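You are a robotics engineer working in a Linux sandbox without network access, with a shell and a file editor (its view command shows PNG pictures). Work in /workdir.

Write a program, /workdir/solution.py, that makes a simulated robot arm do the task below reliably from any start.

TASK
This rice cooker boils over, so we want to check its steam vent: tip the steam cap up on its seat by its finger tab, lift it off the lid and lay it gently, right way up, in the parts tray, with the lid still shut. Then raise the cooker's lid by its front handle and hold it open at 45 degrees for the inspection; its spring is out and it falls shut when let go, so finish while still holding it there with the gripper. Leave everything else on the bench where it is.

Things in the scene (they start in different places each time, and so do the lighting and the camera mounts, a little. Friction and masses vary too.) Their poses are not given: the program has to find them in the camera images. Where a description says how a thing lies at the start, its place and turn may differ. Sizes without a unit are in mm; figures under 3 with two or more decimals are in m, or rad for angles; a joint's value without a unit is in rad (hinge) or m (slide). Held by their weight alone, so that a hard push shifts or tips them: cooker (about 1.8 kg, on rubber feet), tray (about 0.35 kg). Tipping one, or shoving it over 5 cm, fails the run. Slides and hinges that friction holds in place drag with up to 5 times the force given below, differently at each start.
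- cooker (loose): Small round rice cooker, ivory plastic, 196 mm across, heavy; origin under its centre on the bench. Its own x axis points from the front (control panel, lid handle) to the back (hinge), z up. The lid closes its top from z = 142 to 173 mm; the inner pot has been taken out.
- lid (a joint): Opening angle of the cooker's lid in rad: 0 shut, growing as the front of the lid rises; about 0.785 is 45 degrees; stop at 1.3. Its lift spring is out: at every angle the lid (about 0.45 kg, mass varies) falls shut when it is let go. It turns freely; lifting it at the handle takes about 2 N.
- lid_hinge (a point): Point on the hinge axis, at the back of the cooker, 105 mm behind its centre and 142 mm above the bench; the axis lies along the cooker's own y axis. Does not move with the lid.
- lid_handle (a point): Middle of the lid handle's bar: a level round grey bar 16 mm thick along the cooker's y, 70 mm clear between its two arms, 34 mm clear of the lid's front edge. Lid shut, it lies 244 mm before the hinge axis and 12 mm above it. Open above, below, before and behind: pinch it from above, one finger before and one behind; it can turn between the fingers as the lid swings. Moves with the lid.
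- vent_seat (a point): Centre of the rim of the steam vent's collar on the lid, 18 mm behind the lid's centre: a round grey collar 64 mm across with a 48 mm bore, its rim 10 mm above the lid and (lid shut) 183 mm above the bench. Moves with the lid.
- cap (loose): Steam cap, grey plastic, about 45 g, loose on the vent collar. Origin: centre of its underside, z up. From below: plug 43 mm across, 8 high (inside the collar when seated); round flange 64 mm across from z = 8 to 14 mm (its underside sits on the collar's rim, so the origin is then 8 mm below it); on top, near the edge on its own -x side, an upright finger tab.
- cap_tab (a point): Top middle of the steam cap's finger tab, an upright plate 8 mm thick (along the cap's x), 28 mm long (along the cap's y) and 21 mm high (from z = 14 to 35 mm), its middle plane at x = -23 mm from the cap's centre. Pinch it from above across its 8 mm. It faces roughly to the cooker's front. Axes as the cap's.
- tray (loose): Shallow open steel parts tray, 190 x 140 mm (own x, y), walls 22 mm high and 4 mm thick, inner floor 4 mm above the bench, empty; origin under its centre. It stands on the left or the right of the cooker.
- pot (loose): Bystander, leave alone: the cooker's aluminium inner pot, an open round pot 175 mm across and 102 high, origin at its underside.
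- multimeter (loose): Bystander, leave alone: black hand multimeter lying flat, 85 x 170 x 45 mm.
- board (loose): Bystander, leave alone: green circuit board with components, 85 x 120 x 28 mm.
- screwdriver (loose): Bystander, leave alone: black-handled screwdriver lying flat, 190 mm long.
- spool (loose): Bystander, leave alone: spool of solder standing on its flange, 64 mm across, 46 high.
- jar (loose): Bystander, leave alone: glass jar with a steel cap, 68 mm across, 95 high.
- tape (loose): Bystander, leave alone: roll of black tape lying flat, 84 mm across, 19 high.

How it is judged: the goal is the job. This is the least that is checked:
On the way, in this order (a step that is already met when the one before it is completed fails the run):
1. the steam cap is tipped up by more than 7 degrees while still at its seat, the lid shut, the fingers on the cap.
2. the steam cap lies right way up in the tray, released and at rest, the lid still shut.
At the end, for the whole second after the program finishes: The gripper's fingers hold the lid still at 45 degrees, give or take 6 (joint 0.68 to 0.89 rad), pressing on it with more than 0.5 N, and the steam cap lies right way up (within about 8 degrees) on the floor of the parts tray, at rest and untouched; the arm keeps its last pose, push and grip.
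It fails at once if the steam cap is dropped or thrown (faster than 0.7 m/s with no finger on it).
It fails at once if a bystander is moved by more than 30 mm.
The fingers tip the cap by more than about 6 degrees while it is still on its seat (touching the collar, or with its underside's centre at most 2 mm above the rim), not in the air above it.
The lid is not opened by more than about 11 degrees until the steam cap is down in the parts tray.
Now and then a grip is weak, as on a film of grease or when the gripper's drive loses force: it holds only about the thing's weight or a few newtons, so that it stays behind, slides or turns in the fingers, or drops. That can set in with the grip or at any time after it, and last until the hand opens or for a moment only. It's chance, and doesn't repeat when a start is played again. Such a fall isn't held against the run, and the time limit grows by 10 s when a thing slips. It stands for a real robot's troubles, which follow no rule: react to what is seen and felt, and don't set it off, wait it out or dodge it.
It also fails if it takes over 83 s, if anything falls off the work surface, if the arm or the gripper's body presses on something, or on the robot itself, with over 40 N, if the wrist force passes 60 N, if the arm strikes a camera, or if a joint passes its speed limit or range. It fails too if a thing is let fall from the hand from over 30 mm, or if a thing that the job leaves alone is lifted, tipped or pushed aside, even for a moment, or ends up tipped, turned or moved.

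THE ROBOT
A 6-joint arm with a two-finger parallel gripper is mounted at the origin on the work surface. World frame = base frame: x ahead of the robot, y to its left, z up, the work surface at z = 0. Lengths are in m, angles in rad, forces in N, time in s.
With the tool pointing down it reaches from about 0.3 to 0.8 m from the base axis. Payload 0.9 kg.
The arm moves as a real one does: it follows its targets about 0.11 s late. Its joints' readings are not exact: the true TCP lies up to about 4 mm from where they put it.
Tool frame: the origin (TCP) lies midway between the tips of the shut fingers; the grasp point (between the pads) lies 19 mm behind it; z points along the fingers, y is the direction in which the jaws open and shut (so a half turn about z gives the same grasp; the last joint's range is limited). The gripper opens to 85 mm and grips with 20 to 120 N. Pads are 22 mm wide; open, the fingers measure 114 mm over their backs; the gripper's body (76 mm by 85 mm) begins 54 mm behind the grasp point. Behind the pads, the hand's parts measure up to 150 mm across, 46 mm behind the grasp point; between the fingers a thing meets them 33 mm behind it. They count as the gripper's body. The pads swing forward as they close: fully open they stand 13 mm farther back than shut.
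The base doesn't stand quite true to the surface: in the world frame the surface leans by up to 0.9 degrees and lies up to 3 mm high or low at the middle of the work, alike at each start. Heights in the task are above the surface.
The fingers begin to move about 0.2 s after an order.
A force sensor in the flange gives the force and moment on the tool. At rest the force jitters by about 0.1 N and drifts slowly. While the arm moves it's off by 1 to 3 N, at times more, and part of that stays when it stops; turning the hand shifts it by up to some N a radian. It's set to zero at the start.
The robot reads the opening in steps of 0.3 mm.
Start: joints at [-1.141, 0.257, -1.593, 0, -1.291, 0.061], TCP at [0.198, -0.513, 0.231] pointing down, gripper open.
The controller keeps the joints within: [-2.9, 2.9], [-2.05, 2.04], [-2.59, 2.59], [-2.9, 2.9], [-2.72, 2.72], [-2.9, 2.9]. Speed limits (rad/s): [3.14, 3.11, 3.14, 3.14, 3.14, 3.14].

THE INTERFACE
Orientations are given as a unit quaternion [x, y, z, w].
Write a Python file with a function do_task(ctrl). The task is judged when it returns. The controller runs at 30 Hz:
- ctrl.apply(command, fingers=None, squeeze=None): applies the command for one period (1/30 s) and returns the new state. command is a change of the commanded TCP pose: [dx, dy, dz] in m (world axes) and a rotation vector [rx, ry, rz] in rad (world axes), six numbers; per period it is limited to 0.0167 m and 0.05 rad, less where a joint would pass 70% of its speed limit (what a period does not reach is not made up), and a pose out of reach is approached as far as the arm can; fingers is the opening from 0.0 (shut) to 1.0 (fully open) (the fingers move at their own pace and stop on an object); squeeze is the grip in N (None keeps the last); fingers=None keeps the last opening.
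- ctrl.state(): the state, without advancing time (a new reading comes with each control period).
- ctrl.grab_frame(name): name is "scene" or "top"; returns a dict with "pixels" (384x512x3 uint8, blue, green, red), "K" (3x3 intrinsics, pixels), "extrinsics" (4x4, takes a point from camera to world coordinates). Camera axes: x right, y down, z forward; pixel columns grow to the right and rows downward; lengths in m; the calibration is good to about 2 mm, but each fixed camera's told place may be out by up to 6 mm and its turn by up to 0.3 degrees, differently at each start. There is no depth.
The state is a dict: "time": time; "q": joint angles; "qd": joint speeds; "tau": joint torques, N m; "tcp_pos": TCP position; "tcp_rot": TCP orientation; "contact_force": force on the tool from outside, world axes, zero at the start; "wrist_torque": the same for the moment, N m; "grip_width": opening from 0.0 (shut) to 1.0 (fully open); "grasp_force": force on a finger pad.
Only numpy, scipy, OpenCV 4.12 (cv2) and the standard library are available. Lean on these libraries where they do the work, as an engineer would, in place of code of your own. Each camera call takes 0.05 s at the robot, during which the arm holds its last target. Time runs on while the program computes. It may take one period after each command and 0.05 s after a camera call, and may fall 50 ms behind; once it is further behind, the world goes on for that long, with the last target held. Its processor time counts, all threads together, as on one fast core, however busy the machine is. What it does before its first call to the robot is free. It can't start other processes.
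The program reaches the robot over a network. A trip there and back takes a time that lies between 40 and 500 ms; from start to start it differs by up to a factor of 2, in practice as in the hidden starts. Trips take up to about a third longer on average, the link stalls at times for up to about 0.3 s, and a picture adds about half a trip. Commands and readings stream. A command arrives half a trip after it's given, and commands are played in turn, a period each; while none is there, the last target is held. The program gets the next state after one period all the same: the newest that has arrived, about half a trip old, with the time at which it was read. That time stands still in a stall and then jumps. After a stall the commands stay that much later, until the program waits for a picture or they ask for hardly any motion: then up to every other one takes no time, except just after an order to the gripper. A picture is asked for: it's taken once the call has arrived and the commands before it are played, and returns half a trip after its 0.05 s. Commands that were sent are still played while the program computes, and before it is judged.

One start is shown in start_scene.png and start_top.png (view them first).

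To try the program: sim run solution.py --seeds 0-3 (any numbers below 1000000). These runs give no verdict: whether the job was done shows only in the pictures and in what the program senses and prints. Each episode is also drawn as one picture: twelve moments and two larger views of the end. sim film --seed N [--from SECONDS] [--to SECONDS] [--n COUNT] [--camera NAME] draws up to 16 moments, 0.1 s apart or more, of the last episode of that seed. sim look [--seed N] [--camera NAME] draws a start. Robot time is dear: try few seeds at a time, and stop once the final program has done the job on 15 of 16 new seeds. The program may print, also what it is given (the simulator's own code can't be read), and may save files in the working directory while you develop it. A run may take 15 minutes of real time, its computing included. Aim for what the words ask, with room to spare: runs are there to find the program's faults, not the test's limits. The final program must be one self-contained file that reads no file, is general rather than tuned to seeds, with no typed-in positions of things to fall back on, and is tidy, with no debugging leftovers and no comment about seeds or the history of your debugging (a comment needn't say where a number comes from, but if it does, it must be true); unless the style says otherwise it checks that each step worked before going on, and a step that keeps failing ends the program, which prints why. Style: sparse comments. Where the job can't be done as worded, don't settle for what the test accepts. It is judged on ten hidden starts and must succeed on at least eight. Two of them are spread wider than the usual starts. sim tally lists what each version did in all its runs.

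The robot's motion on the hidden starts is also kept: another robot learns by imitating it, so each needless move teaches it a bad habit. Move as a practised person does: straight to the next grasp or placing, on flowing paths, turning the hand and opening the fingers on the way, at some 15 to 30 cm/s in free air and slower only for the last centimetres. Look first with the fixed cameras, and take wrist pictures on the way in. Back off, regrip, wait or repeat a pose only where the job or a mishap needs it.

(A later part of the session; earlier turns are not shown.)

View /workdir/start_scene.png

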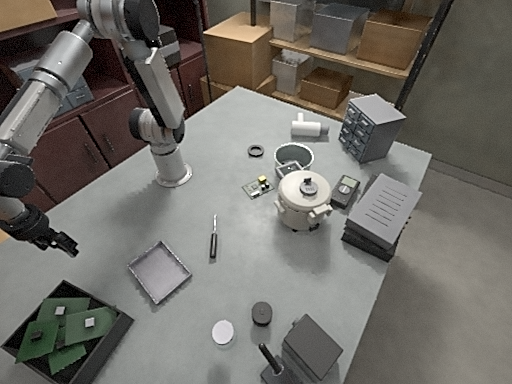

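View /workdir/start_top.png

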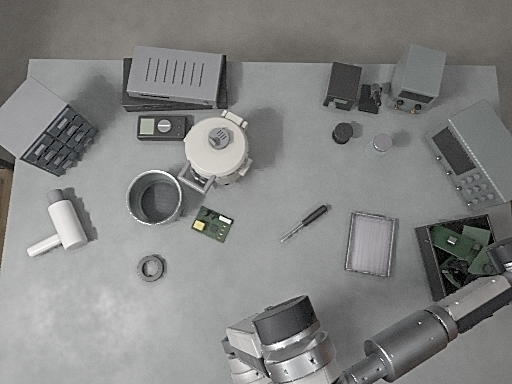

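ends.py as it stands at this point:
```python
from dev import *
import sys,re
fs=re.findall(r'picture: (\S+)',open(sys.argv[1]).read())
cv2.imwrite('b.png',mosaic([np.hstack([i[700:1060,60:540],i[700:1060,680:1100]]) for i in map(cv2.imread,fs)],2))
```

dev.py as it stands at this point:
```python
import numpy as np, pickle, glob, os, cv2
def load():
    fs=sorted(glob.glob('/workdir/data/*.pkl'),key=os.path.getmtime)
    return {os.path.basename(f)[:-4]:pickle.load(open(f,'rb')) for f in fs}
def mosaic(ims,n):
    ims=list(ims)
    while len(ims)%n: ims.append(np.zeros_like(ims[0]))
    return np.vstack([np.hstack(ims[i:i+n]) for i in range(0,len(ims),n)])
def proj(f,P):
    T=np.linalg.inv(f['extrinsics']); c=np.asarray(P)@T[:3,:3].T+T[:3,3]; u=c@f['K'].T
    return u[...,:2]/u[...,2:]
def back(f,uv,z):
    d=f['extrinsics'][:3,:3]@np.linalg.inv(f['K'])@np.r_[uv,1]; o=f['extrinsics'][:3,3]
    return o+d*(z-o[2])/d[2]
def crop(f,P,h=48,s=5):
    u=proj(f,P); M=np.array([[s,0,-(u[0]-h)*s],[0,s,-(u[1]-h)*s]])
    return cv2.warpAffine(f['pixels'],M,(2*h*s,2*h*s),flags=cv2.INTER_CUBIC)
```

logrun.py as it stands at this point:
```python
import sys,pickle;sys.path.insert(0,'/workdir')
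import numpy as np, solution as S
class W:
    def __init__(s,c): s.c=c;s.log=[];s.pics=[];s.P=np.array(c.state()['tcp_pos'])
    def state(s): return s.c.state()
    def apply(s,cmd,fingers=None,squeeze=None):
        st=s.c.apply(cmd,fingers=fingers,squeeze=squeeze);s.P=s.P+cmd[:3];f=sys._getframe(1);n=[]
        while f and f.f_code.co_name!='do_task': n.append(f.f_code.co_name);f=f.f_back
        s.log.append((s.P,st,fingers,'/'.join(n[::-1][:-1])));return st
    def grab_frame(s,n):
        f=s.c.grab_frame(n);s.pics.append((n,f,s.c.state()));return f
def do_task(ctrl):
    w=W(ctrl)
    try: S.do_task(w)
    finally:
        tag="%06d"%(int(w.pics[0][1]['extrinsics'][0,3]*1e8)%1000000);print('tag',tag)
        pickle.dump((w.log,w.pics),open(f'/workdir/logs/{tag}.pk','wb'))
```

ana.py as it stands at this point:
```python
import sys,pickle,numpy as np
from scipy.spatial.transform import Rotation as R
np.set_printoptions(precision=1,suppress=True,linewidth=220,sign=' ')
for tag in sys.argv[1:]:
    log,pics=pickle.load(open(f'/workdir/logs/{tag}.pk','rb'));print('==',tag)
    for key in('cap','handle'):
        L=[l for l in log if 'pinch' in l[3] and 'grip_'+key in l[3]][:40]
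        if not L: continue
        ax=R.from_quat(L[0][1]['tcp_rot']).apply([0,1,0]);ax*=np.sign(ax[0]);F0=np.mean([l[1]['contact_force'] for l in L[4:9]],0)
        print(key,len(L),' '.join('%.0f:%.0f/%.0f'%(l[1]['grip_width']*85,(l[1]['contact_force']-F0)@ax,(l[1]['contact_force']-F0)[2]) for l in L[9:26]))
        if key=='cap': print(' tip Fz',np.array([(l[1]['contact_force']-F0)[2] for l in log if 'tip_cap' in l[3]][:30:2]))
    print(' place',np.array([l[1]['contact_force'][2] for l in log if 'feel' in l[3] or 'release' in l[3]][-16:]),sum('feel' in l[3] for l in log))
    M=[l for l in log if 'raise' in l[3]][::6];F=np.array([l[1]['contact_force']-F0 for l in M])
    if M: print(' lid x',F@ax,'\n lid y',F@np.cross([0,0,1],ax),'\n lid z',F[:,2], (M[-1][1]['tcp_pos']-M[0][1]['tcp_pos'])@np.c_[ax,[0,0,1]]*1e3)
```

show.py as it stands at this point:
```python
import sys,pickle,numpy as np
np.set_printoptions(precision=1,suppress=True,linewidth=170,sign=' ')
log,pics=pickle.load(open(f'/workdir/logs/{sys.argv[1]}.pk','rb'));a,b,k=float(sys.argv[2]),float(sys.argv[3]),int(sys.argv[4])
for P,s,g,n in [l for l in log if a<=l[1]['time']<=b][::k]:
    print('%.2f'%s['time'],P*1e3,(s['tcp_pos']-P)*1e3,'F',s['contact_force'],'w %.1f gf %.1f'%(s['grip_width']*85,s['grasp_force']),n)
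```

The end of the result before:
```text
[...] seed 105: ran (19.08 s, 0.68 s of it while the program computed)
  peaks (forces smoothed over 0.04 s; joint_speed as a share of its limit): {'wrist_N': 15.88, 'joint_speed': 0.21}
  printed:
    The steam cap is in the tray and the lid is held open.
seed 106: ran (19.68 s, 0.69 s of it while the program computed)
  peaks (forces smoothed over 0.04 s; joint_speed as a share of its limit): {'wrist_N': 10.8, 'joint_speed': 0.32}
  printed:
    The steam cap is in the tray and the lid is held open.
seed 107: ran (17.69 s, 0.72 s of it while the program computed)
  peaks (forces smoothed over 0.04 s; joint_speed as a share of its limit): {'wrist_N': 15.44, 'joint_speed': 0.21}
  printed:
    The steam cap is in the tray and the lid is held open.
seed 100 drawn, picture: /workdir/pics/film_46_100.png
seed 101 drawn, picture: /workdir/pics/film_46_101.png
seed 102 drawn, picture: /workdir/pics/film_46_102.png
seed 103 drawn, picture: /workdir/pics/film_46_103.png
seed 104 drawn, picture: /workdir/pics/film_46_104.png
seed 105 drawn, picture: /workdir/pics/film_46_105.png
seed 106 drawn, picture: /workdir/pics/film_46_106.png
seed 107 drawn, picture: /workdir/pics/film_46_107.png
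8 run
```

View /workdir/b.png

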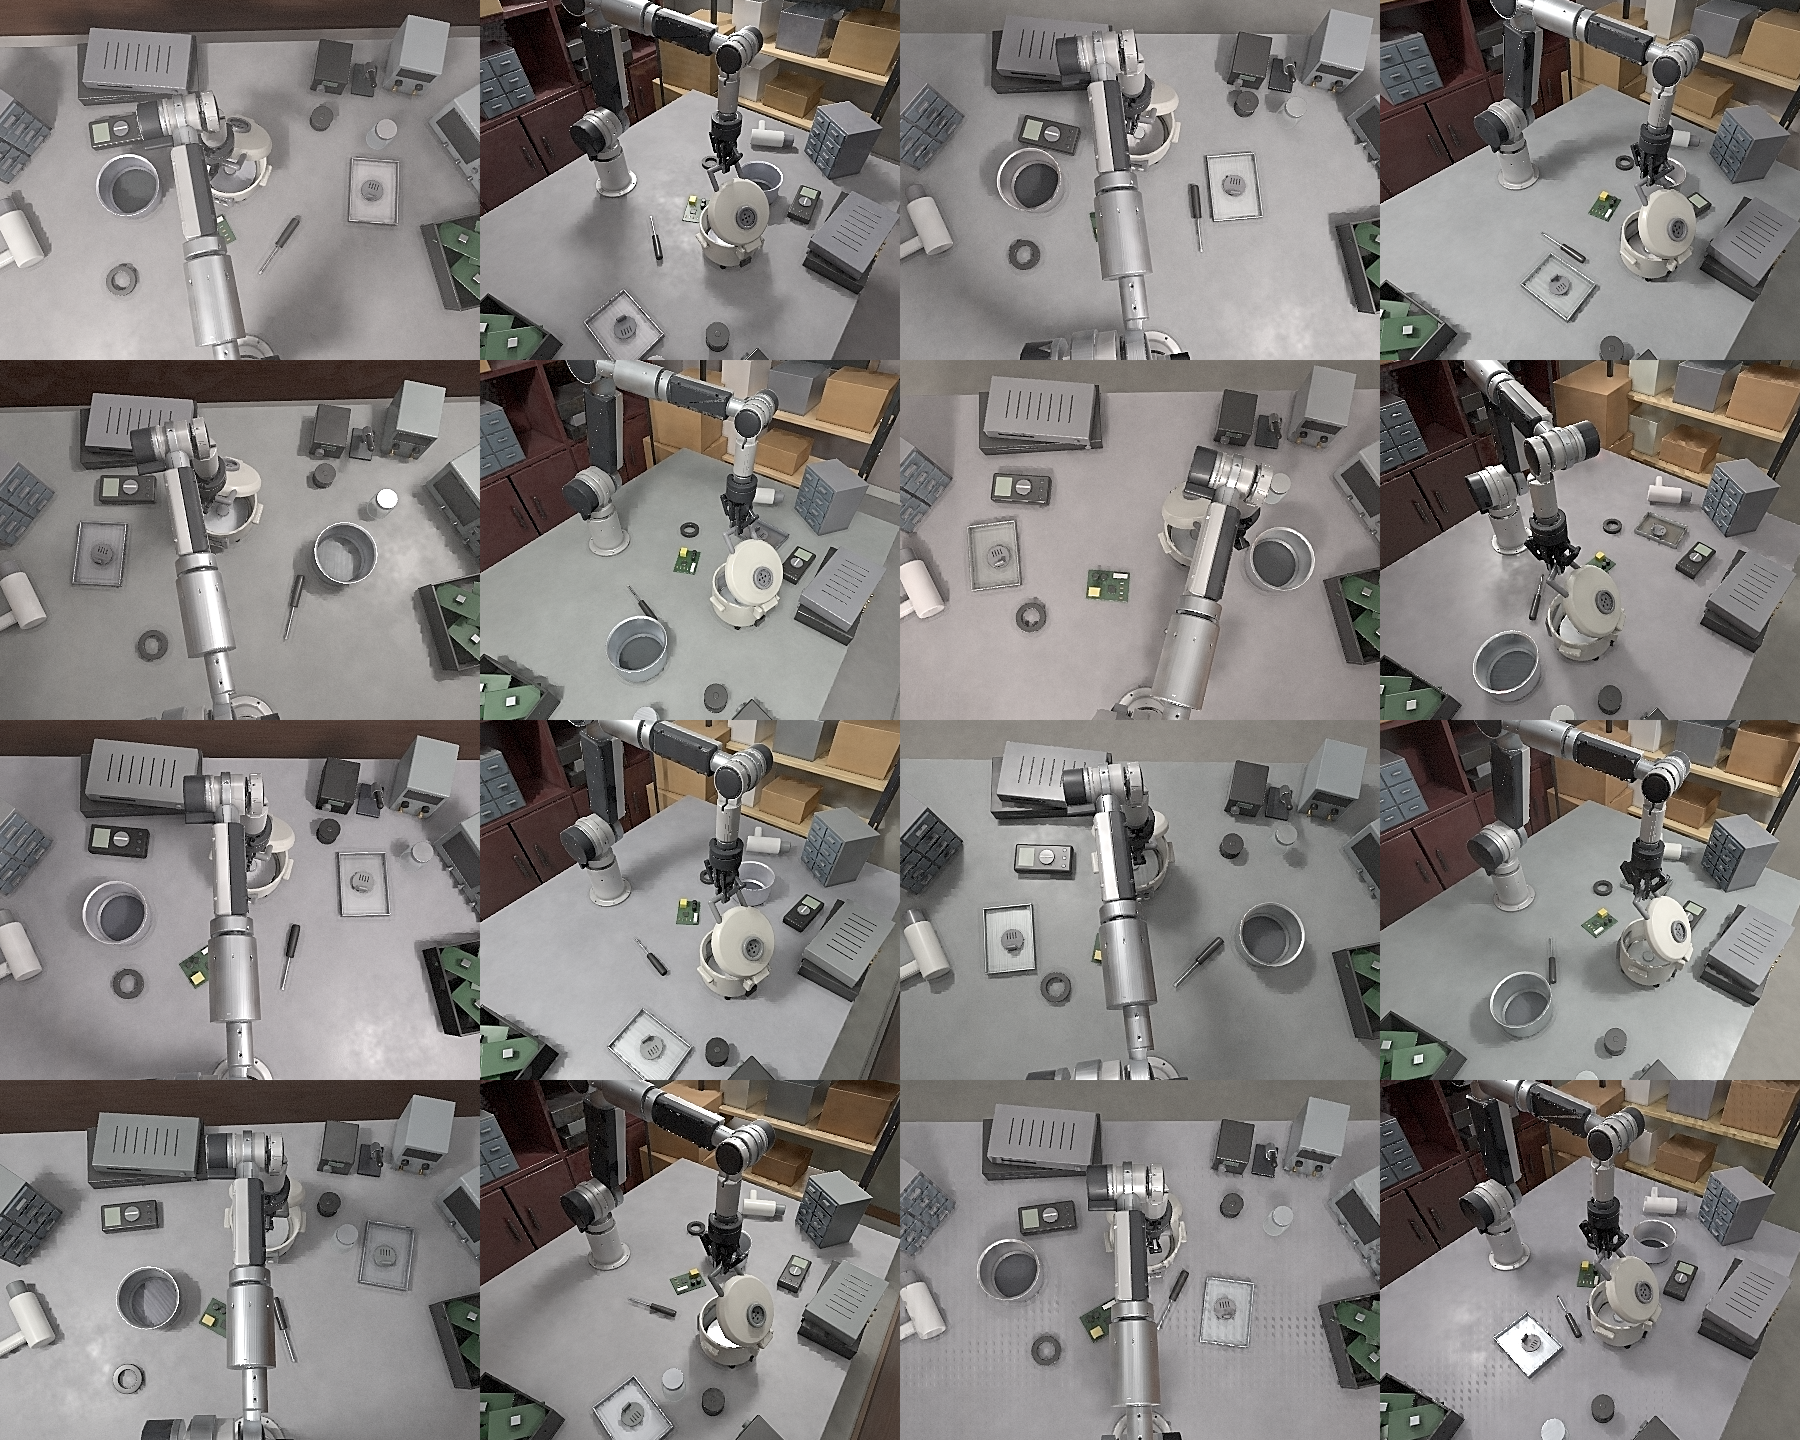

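```bash
cd /workdir; sim film --seed 103 --from 5.2 --to 7.4 --n 12 --camera scene; sim run solution.py --seeds 108-115 | tee o2.txt | grep -v drawn; python3 ends.py o2.txt; python3 -c "
from dev import *
i=cv2.imread(glob.glob('pics/part_*_103.png')[0]);print(i.shape)"
```

View /workdir/b.png

```text
picture: /workdir/pics/part_1_103.png
seed 108: ran (18.33 s, 0.68 s of it while the program computed)
  peaks (forces smoothed over 0.04 s; joint_speed as a share of its limit): {'wrist_N': 16.0, 'joint_speed': 0.23}
  printed:
    The steam cap is in the tray and the lid is held open.
seed 109: ran (20.5 s, 0.68 s of it while the program computed)
  peaks (forces smoothed over 0.04 s; joint_speed as a share of its limit): {'wrist_N': 10.65, 'joint_speed': 0.23}
  printed:
    The steam cap is in the tray and the lid is held open.
seed 110: ran (20.87 s, 0.72 s of it while the program computed)
  peaks (forces smoothed over 0.04 s; joint_speed as a share of its limit): {'wrist_N': 17.77, 'joint_speed': 0.2}
  printed:
    The steam cap is in the tray and the lid is held open.
seed 111: ran (19.01 s, 0.71 s of it while the program computed)
  peaks (forces smoothed over 0.04 s; joint_speed as a share of its limit): {'wrist_N': 17.98, 'joint_speed': 0.21}
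  printed:
    The steam cap is in the tray and the lid is held open.
seed 112: ran (18.72 s, 0.68 s of it while the program computed)
  peaks (forces smoothed over 0.04 s; joint_speed as a share of its limit): {'wrist_N': 16.53, 'joint_speed': 0.39}
  printed:
    The steam cap is in the tray and the lid is held open.
seed 113: ran (20.79 s, 0.59 s of it while the program computed)
  peaks (forces smoothed over 0.04 s; joint_speed as a share of its limit): {'wrist_N': 17.06, 'joint_speed': 0.28}
  printed:
    The steam cap is in the tray and the lid is held open.
seed 114: ran (17.82 s, 0.72 s of it while the program computed)
  peaks (forces smoothed over 0.04 s; joint_speed as a share of its limit): {'wrist_N': 28.41, 'joint_speed': 0.23}
  printed:
    The steam cap slipped or was missed; looking for it.
    The steam cap is in the tray and the lid is held open.
seed 115: ran (19.5 s, 0.69 s of it while the program computed)
  peaks (forces smoothed over 0.04 s; joint_speed as a share of its limit): {'wrist_N': 16.02, 'joint_speed': 0.2}
  printed:
    The steam cap is in the tray and the lid is held open.
8 run
(675, 1200, 3)
```

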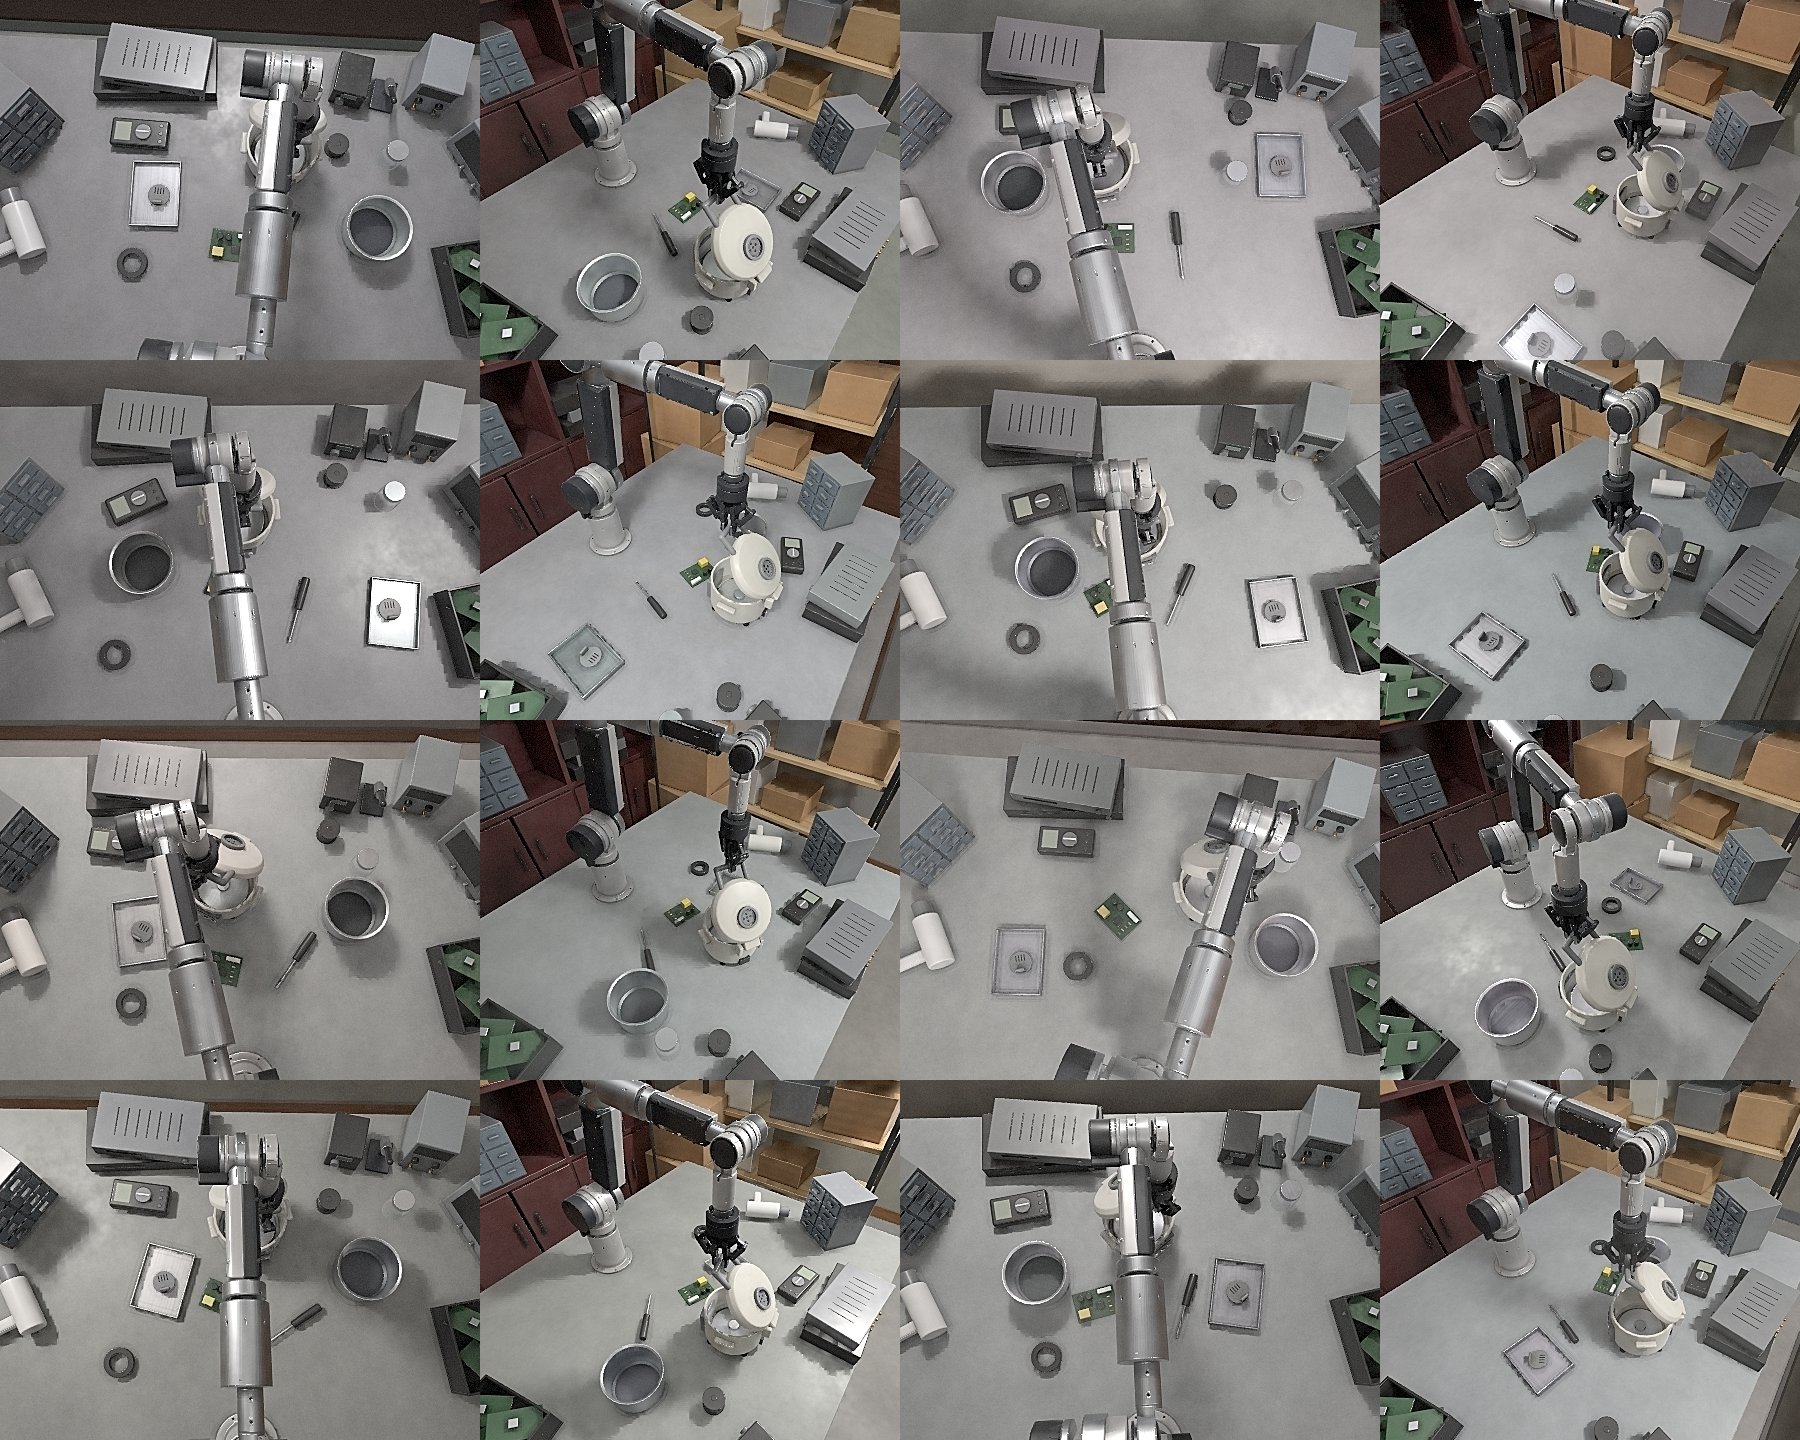

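```bash
cd /workdir; sim film --seed 114 --from 4.5 --to 12 --n 16 --camera top >/dev/null; sim film --seed 114 --from 5 --to 11 --n 16 --camera scene; python3 -c "
from dev import *
i=cv2.imread('pics/part_1_103.png')
cv2.imwrite('a.png',mosaic([cv2.resize(i[r*225+95:r*225+165,c*300+110:c*300+190],None,fx=5,fy=5,interpolation=cv2.INTER_CUBIC) for r in range(3) for c in range(4)],4))"; ls -t pics | head -3
```

View /workdir/a.png

```text
picture: /workdir/pics/part_3_114.png
part_3_114.png
part_2_114.png
film_54_115.png
```

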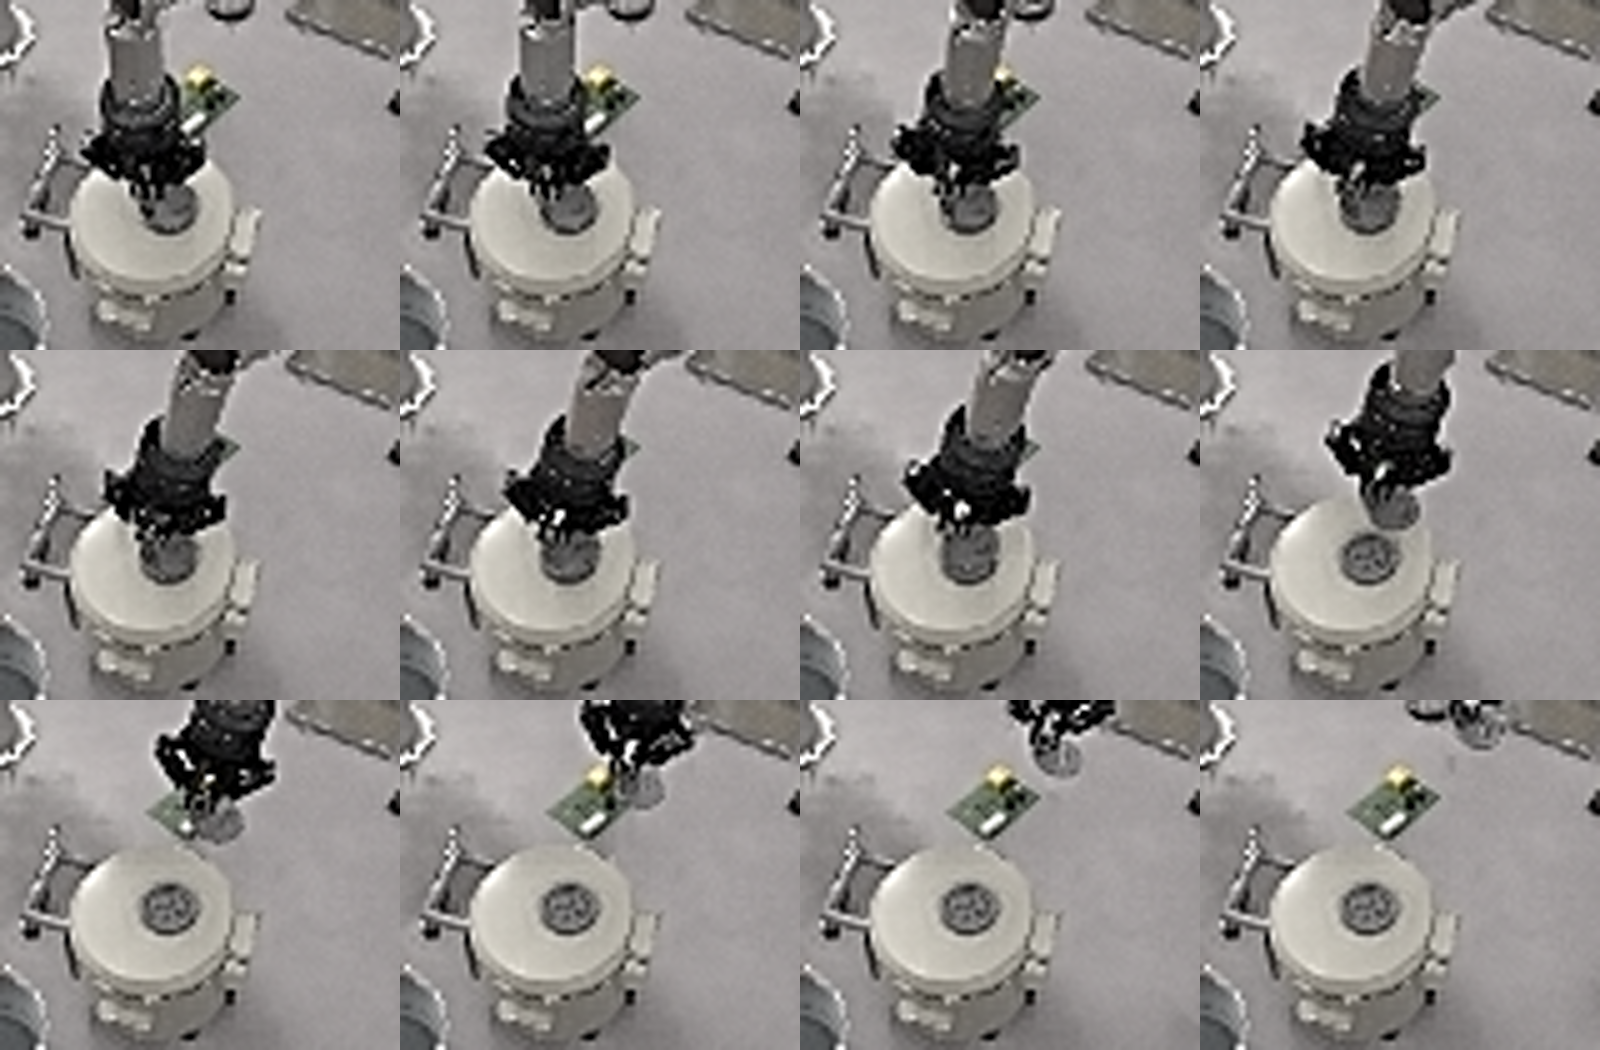

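```bash
cd /workdir; sim run logrun.py --seeds 114 | tee out.txt; t=$(grep -oP 'tag \K\d+' out.txt); python3 ana.py $t; python3 show.py $t 0 30 1 | grep -B10 -A6 feel_down | cut -c1-140 | head -60
```

View /workdir/pics/part_2_114.png

```text
seed 114: ran (18.28 s, 0.62 s of it while the program computed)
  peaks (forces smoothed over 0.04 s; joint_speed as a share of its limit): {'wrist_N': 13.96, 'joint_speed': 0.23}
  printed:
    The steam cap is in the tray and the lid is held open.
    tag 417351
seed 114 drawn, picture: /workdir/pics/film_55_114.png
1 run
== 417351
cap 14 20:-0/-0 15:0/-0 10:-0/0 7:-0/2 7:-0/3
 tip Fz [ 2.4  2.7  2.2  4.8  1.5  2.3  1.3  2.5  5.3  5.1 -0.2  1.6  3.4]
handle 15 35:-0/-0 30:-0/-0 24:-0/0 20:-0/1 15:-7/11 15:-5/12
 place [-0.5 -0.5 -0.3 -0.2  5.5  9.9 10.1 10.  13.2 14.  13.8 13.9 13.6 12.7 13.  -1.4] 43
 lid x [-5.4 -5.3  3.9  3.7  1.  -1.4  0.4  0.8 -1.8 -2.5 -4.7 -4.9 -4.9 -4.5 -4.3 -4.3 -4.2 -4.4] 
 lid y [ 1.8  2.1  0.   0.1  2.5  2.1  3.4  3.4  2.2  2.6 -0.8 -1.5 -2.3 -2.4 -2.8 -2.9 -2.6 -2.6] 
 lid z [11.8 11.6 -4.5 -5.1 -4.5 -4.6 -3.4 -5.1 -2.7 -2.4 -0.4  0.4 -0.4 -0.3 -0.5 -0.2 -0.8 -1. ] [  80.9  175.1]
8.35 [ 418.   234.4   49.2] [  1.6   1.4  38.9] F [ 0.6  0.2 -2.4] w 7.4 gf 25.9 move_cap_to_tray/lay_cap_in_tray/hop/move
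8.38 [ 418.   234.4   45.7] [  1.6   1.3  35.4] F [ 0.3  1.7 -2.6] w 7.4 gf 25.9 move_cap_to_tray/lay_cap_in_tray/hop/move
8.42 [ 418.   234.4   42.8] [  1.6   1.3  31.8] F [-1.4  1.8 -0.3] w 7.4 gf 25.9 move_cap_to_tray/lay_cap_in_tray/hop/move
8.45 [ 418.   234.4   40.4] [  1.6   1.2  28.2] F [ 0.1  1.3 -1. ] w 7.4 gf 25.9 move_cap_to_tray/lay_cap_in_tray/hop/move
8.48 [ 418.   234.4   38.4] [  1.6   1.2  24.7] F [-1.1 -0.1 -1.4] w 7.4 gf 25.9 move_cap_to_tray/lay_cap_in_tray/hop/move
8.51 [ 418.   234.4   36.9] [  1.6   1.2  22.5] F [ 0.1 -0.8 -1.5] w 7.4 gf 25.9 move_cap_to_tray/lay_cap_in_tray/hop/move
8.54 [ 418.   234.4   35.8] [  1.6   1.2  19.3] F [-0.3 -0.5 -1.9] w 7.4 gf 25.9 move_cap_to_tray/lay_cap_in_tray/hop/move
8.58 [ 418.   234.4   35. ] [  1.6   1.1  15.3] F [ 0.7 -0.3 -0.7] w 7.4 gf 25.9 move_cap_to_tray/lay_cap_in_tray/hop/move
8.62 [ 418.   234.4   34.4] [  1.5   1.   12.6] F [ 0.4 -0.3 -0.7] w 7.4 gf 25.9 move_cap_to_tray/lay_cap_in_tray/hop/move
8.64 [ 418.   234.4   33.9] [  1.4   0.9  10.9] F [-0.5 -1.2 -0.3] w 7.4 gf 25.9 move_cap_to_tray/lay_cap_in_tray/hop/move
8.68 [ 418.   234.4   33.8] [ 1.1  0.7  7.9] F [-0.8 -0.2 -0.5] w 7.4 gf 25.9 move_cap_to_tray/lay_cap_in_tray/feel_down
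8.71 [ 418.   234.4   33.7] [ 1.   0.6  6.6] F [-0.9  0.4 -0.5] w 7.4 gf 25.9 move_cap_to_tray/lay_cap_in_tray/feel_down
8.75 [ 418.   234.4   33.2] [ 0.8  0.4  5.2] F [ 0.4  0.7 -0. ] w 7.4 gf 25.9 move_cap_to_tray/lay_cap_in_tray/feel_down
8.78 [ 418.   234.4   32.7] [ 0.7  0.4  4.8] F [ 0.8  0.4 -1.1] w 7.4 gf 25.9 move_cap_to_tray/lay_cap_in_tray/feel_down
8.81 [ 418.   234.4   32.2] [ 0.6  0.3  4.4] F [ 0.   0.7 -1. ] w 7.4 gf 25.9 move_cap_to_tray/lay_cap_in_tray/feel_down
8.85 [ 418.   234.4   31.7] [ 0.6  0.3  4.2] F [ 0.1 -0.1 -0.8] w 7.4 gf 25.9 move_cap_to_tray/lay_cap_in_tray/feel_down
8.88 [ 418.   234.4   31.2] [ 0.6  0.2  4.4] F [ 0.4 -0.  -0.6] w 7.4 gf 25.9 move_cap_to_tray/lay_cap_in_tray/feel_down
8.92 [ 418.   234.4   30.7] [ 0.6  0.2  4.4] F [ 0.4 -0.2 -0.5] w 7.4 gf 25.9 move_cap_to_tray/lay_cap_in_tray/feel_down
8.95 [ 418.   234.4   30.2] [ 0.6  0.3  4.5] F [ 0.4  0.1 -0.1] w 7.4 gf 25.9 move_cap_to_tray/lay_cap_in_tray/feel_down
8.98 [ 418.   234.4   29.7] [ 0.6  0.2  4.5] F [ 0.5  0.4 -0.9] w 7.4 gf 25.9 move_cap_to_tray/lay_cap_in_tray/feel_down
9.01 [ 418.   234.4   29.2] [ 0.6  0.2  4.6] F [ 0.2  0.2 -0.8] w 7.4 gf 25.9 move_cap_to_tray/lay_cap_in_tray/feel_down
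9.05 [ 418.   234.4   28.7] [ 0.5  0.2  4.3] F [ 0.2 -0.3 -0.9] w 7.4 gf 25.9 move_cap_to_tray/lay_cap_in_tray/feel_down
9.07 [ 418.   234.4   28.2] [ 0.4  0.1  4.3] F [ 0.1 -0.3 -0.8] w 7.4 gf 25.9 move_cap_to_tray/lay_cap_in_tray/feel_down
9.12 [ 418.   234.4   27.7] [ 0.3  0.   4.1] F [ 0.   0.5 -0.4] w 7.4 gf 25.9 move_cap_to_tray/lay_cap_in_tray/feel_down
9.15 [ 418.   234.4   27.2] [ 0.2  0.   3.9] F [-0.4  1.1 -0.5] w 7.4 gf 25.9 move_cap_to_tray/lay_cap_in_tray/feel_down
9.18 [ 418.   234.4   26.7] [ 0.2 -0.   3.8] F [-0.5  0.2 -0.1] w 7.4 gf 25.9 move_cap_to_tray/lay_cap_in_tray/feel_down
9.21 [ 418.   234.4   26.2] [ 0.2 -0.1  3.9] F [ 0.1  0.1 -1. ] w 7.4 gf 25.9 move_cap_to_tray/lay_cap_in_tray/feel_down
9.24 [ 418.   234.4   25.7] [ 0.1 -0.1  3.9] F [-0.4  0.3 -0.4] w 7.4 gf 25.9 move_cap_to_tray/lay_cap_in_tray/feel_down
9.28 [ 418.   234.4   25.2] [ 0.1 -0.1  3.8] F [-0.6  0.8 -0.7] w 7.4 gf 25.9 move_cap_to_tray/lay_cap_in_tray/feel_down
9.32 [ 418.   234.4   24.7] [ 0.1 -0.1  3.6] F [-0.4  0.4  0.1] w 7.4 gf 25.9 move_cap_to_tray/lay_cap_in_tray/feel_down
9.35 [ 418.   234.4   24.2] [ 0.1 -0.1  3.6] F [ 0.9  1.4 -0. ] w 7.4 gf 25.9 move_cap_to_tray/lay_cap_in_tray/feel_down
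9.38 [ 418.   234.4   23.7] [ 0.1 -0.1  3.7] F [ 0.4  0.7 -0.1] w 7.4 gf 25.9 move_cap_to_tray/lay_cap_in_tray/feel_down
9.42 [ 418.   234.4   23.2] [ 0.1 -0.1  3.6] F [ 0.2  0.4 -0.1] w 7.4 gf 25.9 move_cap_to_tray/lay_cap_in_tray/feel_down
9.45 [ 418.   234.4   22.7] [ 0.1 -0.1  3.6] F [-0.1  0.3 -0.1] w 7.4 gf 25.9 move_cap_to_tray/lay_cap_in_tray/feel_down
9.47 [ 418.   234.4   22.2] [ 0.1 -0.1  3.7] F [-0.   0.5  0. ] w 7.4 gf 25.9 move_cap_to_tray/lay_cap_in_tray/feel_down
9.51 [ 418.   234.4   21.7] [ 0.1 -0.1  3.6] F [-0.6  0.2 -0.8] w 7.4 gf 25.9 move_cap_to_tray/lay_cap_in_tray/feel_down
9.54 [ 418.   234.4   21.4] [ 0.  -0.1  3.5] F [ 0.1  0.7 -1.3] w 7.4 gf 25.9 move_cap_to_tray/lay_cap_in_tray/feel_down
9.57 [ 418.   234.4   21.1] [ 0.  -0.1  3.3] F [-0.4  0.3 -1.2] w 7.4 gf 25.9 move_cap_to_tray/lay_cap_in_tray/feel_down
9.61 [ 418.   234.4   20.8] [ 0.  -0.1  3. ] F [-0.4  0.2 -1.2] w 7.4 gf 25.9 move_cap_to_tray/lay_cap_in_tray/feel_down
9.65 [ 418.   234.4   20.6] [ 0.  -0.1  2.6] F [-0.2 -0.3 -0.6] w 7.4 gf 25.9 move_cap_to_tray/lay_cap_in_tray/feel_down
9.68 [ 418.   234.4   20.4] [ 0.  -0.2  2.3] F [ 0.2 -0.2 -0.9] w 7.4 gf 25.9 move_cap_to_tray/lay_cap_in_tray/feel_down
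9.72 [ 418.   234.4   20.2] [ 0.  -0.2  2.1] F [ 0.2  0.3 -0.6] w 7.4 gf 25.9 move_cap_to_tray/lay_cap_in_tray/feel_down
9.73 [ 418.   234.4   20. ] [-0.  -0.2  2.1] F [-0.2  0.1 -0.4] w 7.4 gf 25.9 move_cap_to_tray/lay_cap_in_tray/feel_down
9.78 [ 418.   234.4   19.8] [-0.  -0.2  1.8] F [-0.4  0.7 -1. ] w 7.4 gf 25.9 move_cap_to_tray/lay_cap_in_tray/feel_down
9.81 [ 418.   234.4   19.6] [-0.  -0.2  1.8] F [-0.   0.8 -1.1] w 7.4 gf 25.9 move_cap_to_tray/lay_cap_in_tray/feel_down
9.83 [ 418.   234.4   19.4] [-0.  -0.2  1.8] F [ 0.4  0.9 -1. ] w 7.4 gf 25.9 move_cap_to_tray/lay_cap_in_tray/feel_down
9.88 [ 418.   234.4   19.2] [ 0.  -0.2  1.7] F [ 0.1  0.5 -0.5] w 7.4 gf 25.9 move_cap_to_tray/lay_cap_in_tray/feel_down
9.91 [ 418.   234.4   19. ] [ 0.  -0.2  1.8] F [-0.1  0.6 -0.5] w 7.4 gf 25.9 move_cap_to_tray/lay_cap_in_tray/feel_down
9.93 [ 418.   234.4   18.8] [ 0.  -0.1  1.8] F [ 0.1  0.7 -0.5] w 7.4 gf 25.9 move_cap_to_tray/lay_cap_in_tray/feel_down
9.97 [ 418.   234.4   18.6] [ 0.1 -0.1  1.8] F [ 0.1  0.7 -0.3] w 7.4 gf 25.9 move_cap_to_tray/lay_cap_in_tray/feel_down
10.02 [ 418.   234.4   18.4] [ 0.1 -0.1  1.8] F [ 0.   1.2 -0.2] w 7.4 gf 25.9 move_cap_to_tray/lay_cap_in_tray/feel_down
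10.05 [ 418.   234.4   18.2] [ 0.1 -0.1  1.8] F [-1.5  0.1  5.5] w 7.4 gf 26.7 move_cap_to_tray/lay_cap_in_tray/feel_down
10.08 [ 418.   234.4   20.9] [ 0.1 -0.1 -0.8] F [-2.5  0.4  9.9] w 7.4 gf 27.3 move_cap_to_tray/lay_cap_in_tray/feel_down
10.12 [ 418.   234.4   20.9] [ 0.1 -0.1 -0.8] F [-2.8  0.5 10.1] w 7.4 gf 27.3 move_cap_to_tray/release/wait
10.14 [ 418.   234.4   20.9] [ 0.1 -0.1 -0.8] F [-2.7  0.9 10. ] w 7.4 gf 27.3 move_cap_to_tray/release/wait
10.18 [ 418.   234.4   20.9] [ 0.1 -0.1 -0.8] F [-3.5  0.3 13.2] w 7.4 gf 27.7 move_cap_to_tray/release/wait
10.21 [ 418.   234.4   20.9] [ 0.1 -0.1 -0.9] F [-3.5 -0.1 14. ] w 7.4 gf 27.8 move_cap_to_tray/release/wait
10.25 [ 418.   234.4   20.9] [ 0.1 -0.1 -0.9] F [-3.7  0.1 13.8] w 7.4 gf 27.8 move_cap_to_tray/release/wait
10.28 [ 418.   234.4   20.9] [ 0.1 -0.1 -0.8] F [-3.4 -0.  13.9] w 7.4 gf 27.8 move_cap_to_tray/release/wait
```

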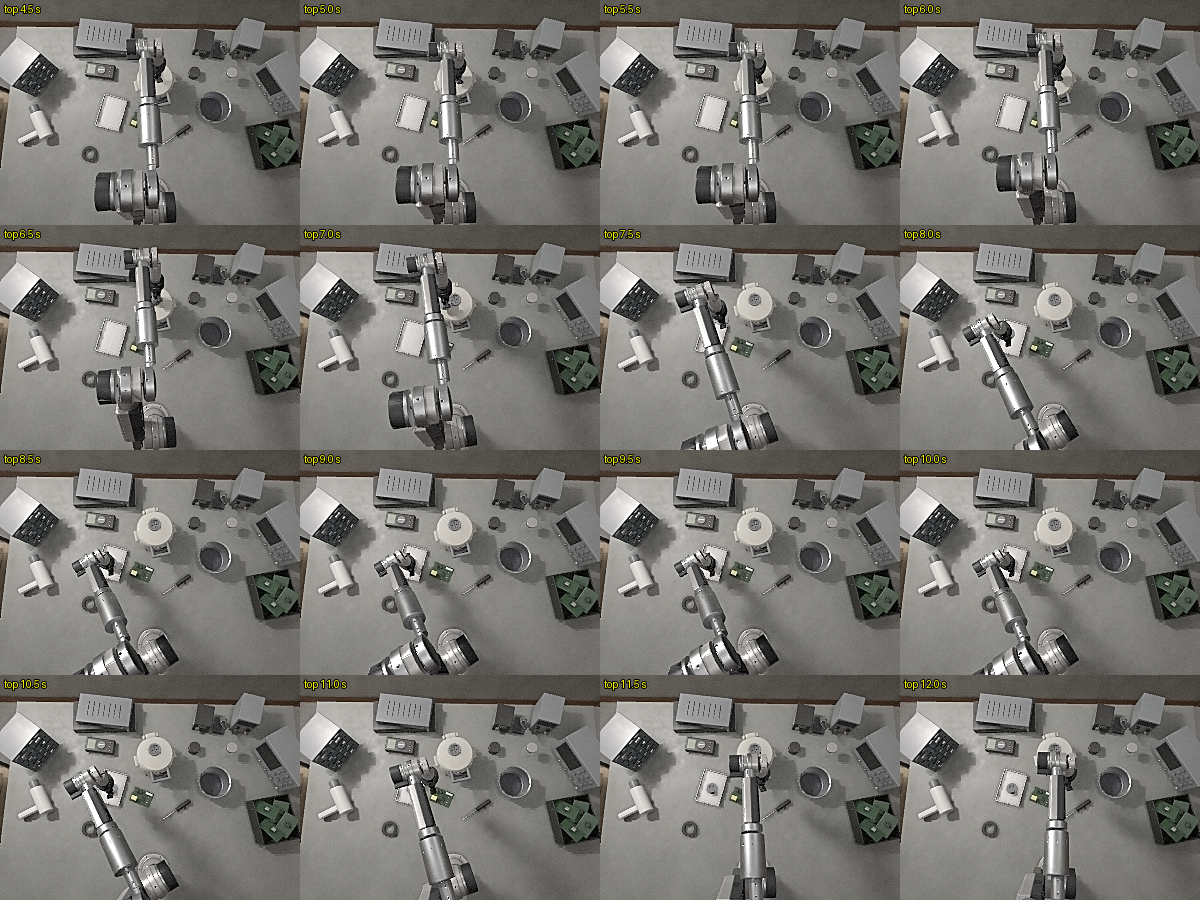

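```bash
cd /workdir; sim tally | tail -25; grep -n -E "print|open\(|seed|#" solution.py; wc -l solution.py
```

```text
version 1, capture.py: 8 runs, on seeds 0-7; peak wrist force 0 N, highest fall 0 mm, largest shift of a thing to be left alone 0 mm
version 2, ex1.py: 2 runs, on seeds 0-1; peak wrist force 1 N, highest fall 0 mm, largest shift of a thing to be left alone 0 mm
version 3, ex2.py: 1 runs, on seeds 5; peak wrist force 1 N, highest fall 0 mm, largest shift of a thing to be left alone 0 mm
version 4, ex3.py: 2 runs, on seeds 5-6; peak wrist force 73 N, highest fall 0 mm, largest shift of a thing to be left alone 0 mm
version 5, logrun.py: 5 runs, on seeds 0-4; peak wrist force 22 N, highest fall 0 mm, largest shift of a thing to be left alone 0 mm
version 6, probe.py: 4 runs, on seeds 5-8; peak wrist force 22 N, highest fall 0 mm, largest shift of a thing to be left alone 0 mm
version 7, logrun.py: 7 runs, on seeds 9-14,114; peak wrist force 18 N, highest fall 0 mm, largest shift of a thing to be left alone 0 mm
version 8, probe2.py: 1 runs, on seeds 12; peak wrist force 17 N, highest fall 0 mm, largest shift of a thing to be left alone 0 mm
version 9, inject.py: 9 runs, on seeds 0-1,3,9-14; peak wrist force 48 N, highest fall 163 mm, largest shift of a thing to be left alone 0 mm
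version 10, solution.py as it stands: 16 runs, on seeds 100-115; peak wrist force 28 N, highest fall 0 mm, largest shift of a thing to be left alone 0 mm
19:COMPLIANCE = 0.0008  # m/s per N
22:# The base's fixed lean to the bench, measured by touch.
26:# Cooker frame
28:SEAT = np.array([0.018, 0.0, 0.175])  # origin of the seated cap
29:VENT_TOP = np.array([0.018, 0.0, 0.189])  # middle of the seated cap's flange top
35:# Cap frame
54:# One finger's links at TAB_OPENING, in mm: two ends (y, height), half thickness, half width.
58:# Sections of the gripper's body, in mm: half width in x and y, height.
60:OUTLINE_ORIGIN = 4  # mm from the TCP back to where those heights start
96:# ---------------------------------------------------------------- vision
257:    # Behind the cooker the scene camera has no say.
309:        # The slots look the same after a half turn; the flange's rim tells the two apart.
351:# ---------------------------------------------------------------- motion
514:# ---------------------------------------------------------------- task
534:        # Poses are kept as the top camera sees them; top_error takes them to where the arm finds them.
646:            print("The steam cap slipped or was missed; looking for it.")
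676:            rolled = angle * BAR_THICKNESS / 2  # the bar rolls down the front pad
694:        # A lid that is only loosely held is lowered before the hand opens.
701:    def hold_lid_open(self):
706:            print("The lid's handle slipped or was missed.")
718:        job.hold_lid_open()
719:        print("The steam cap is in the tray and the lid is held open.")
721:        print(f"Stopped: {error}.")
721 solution.py
```

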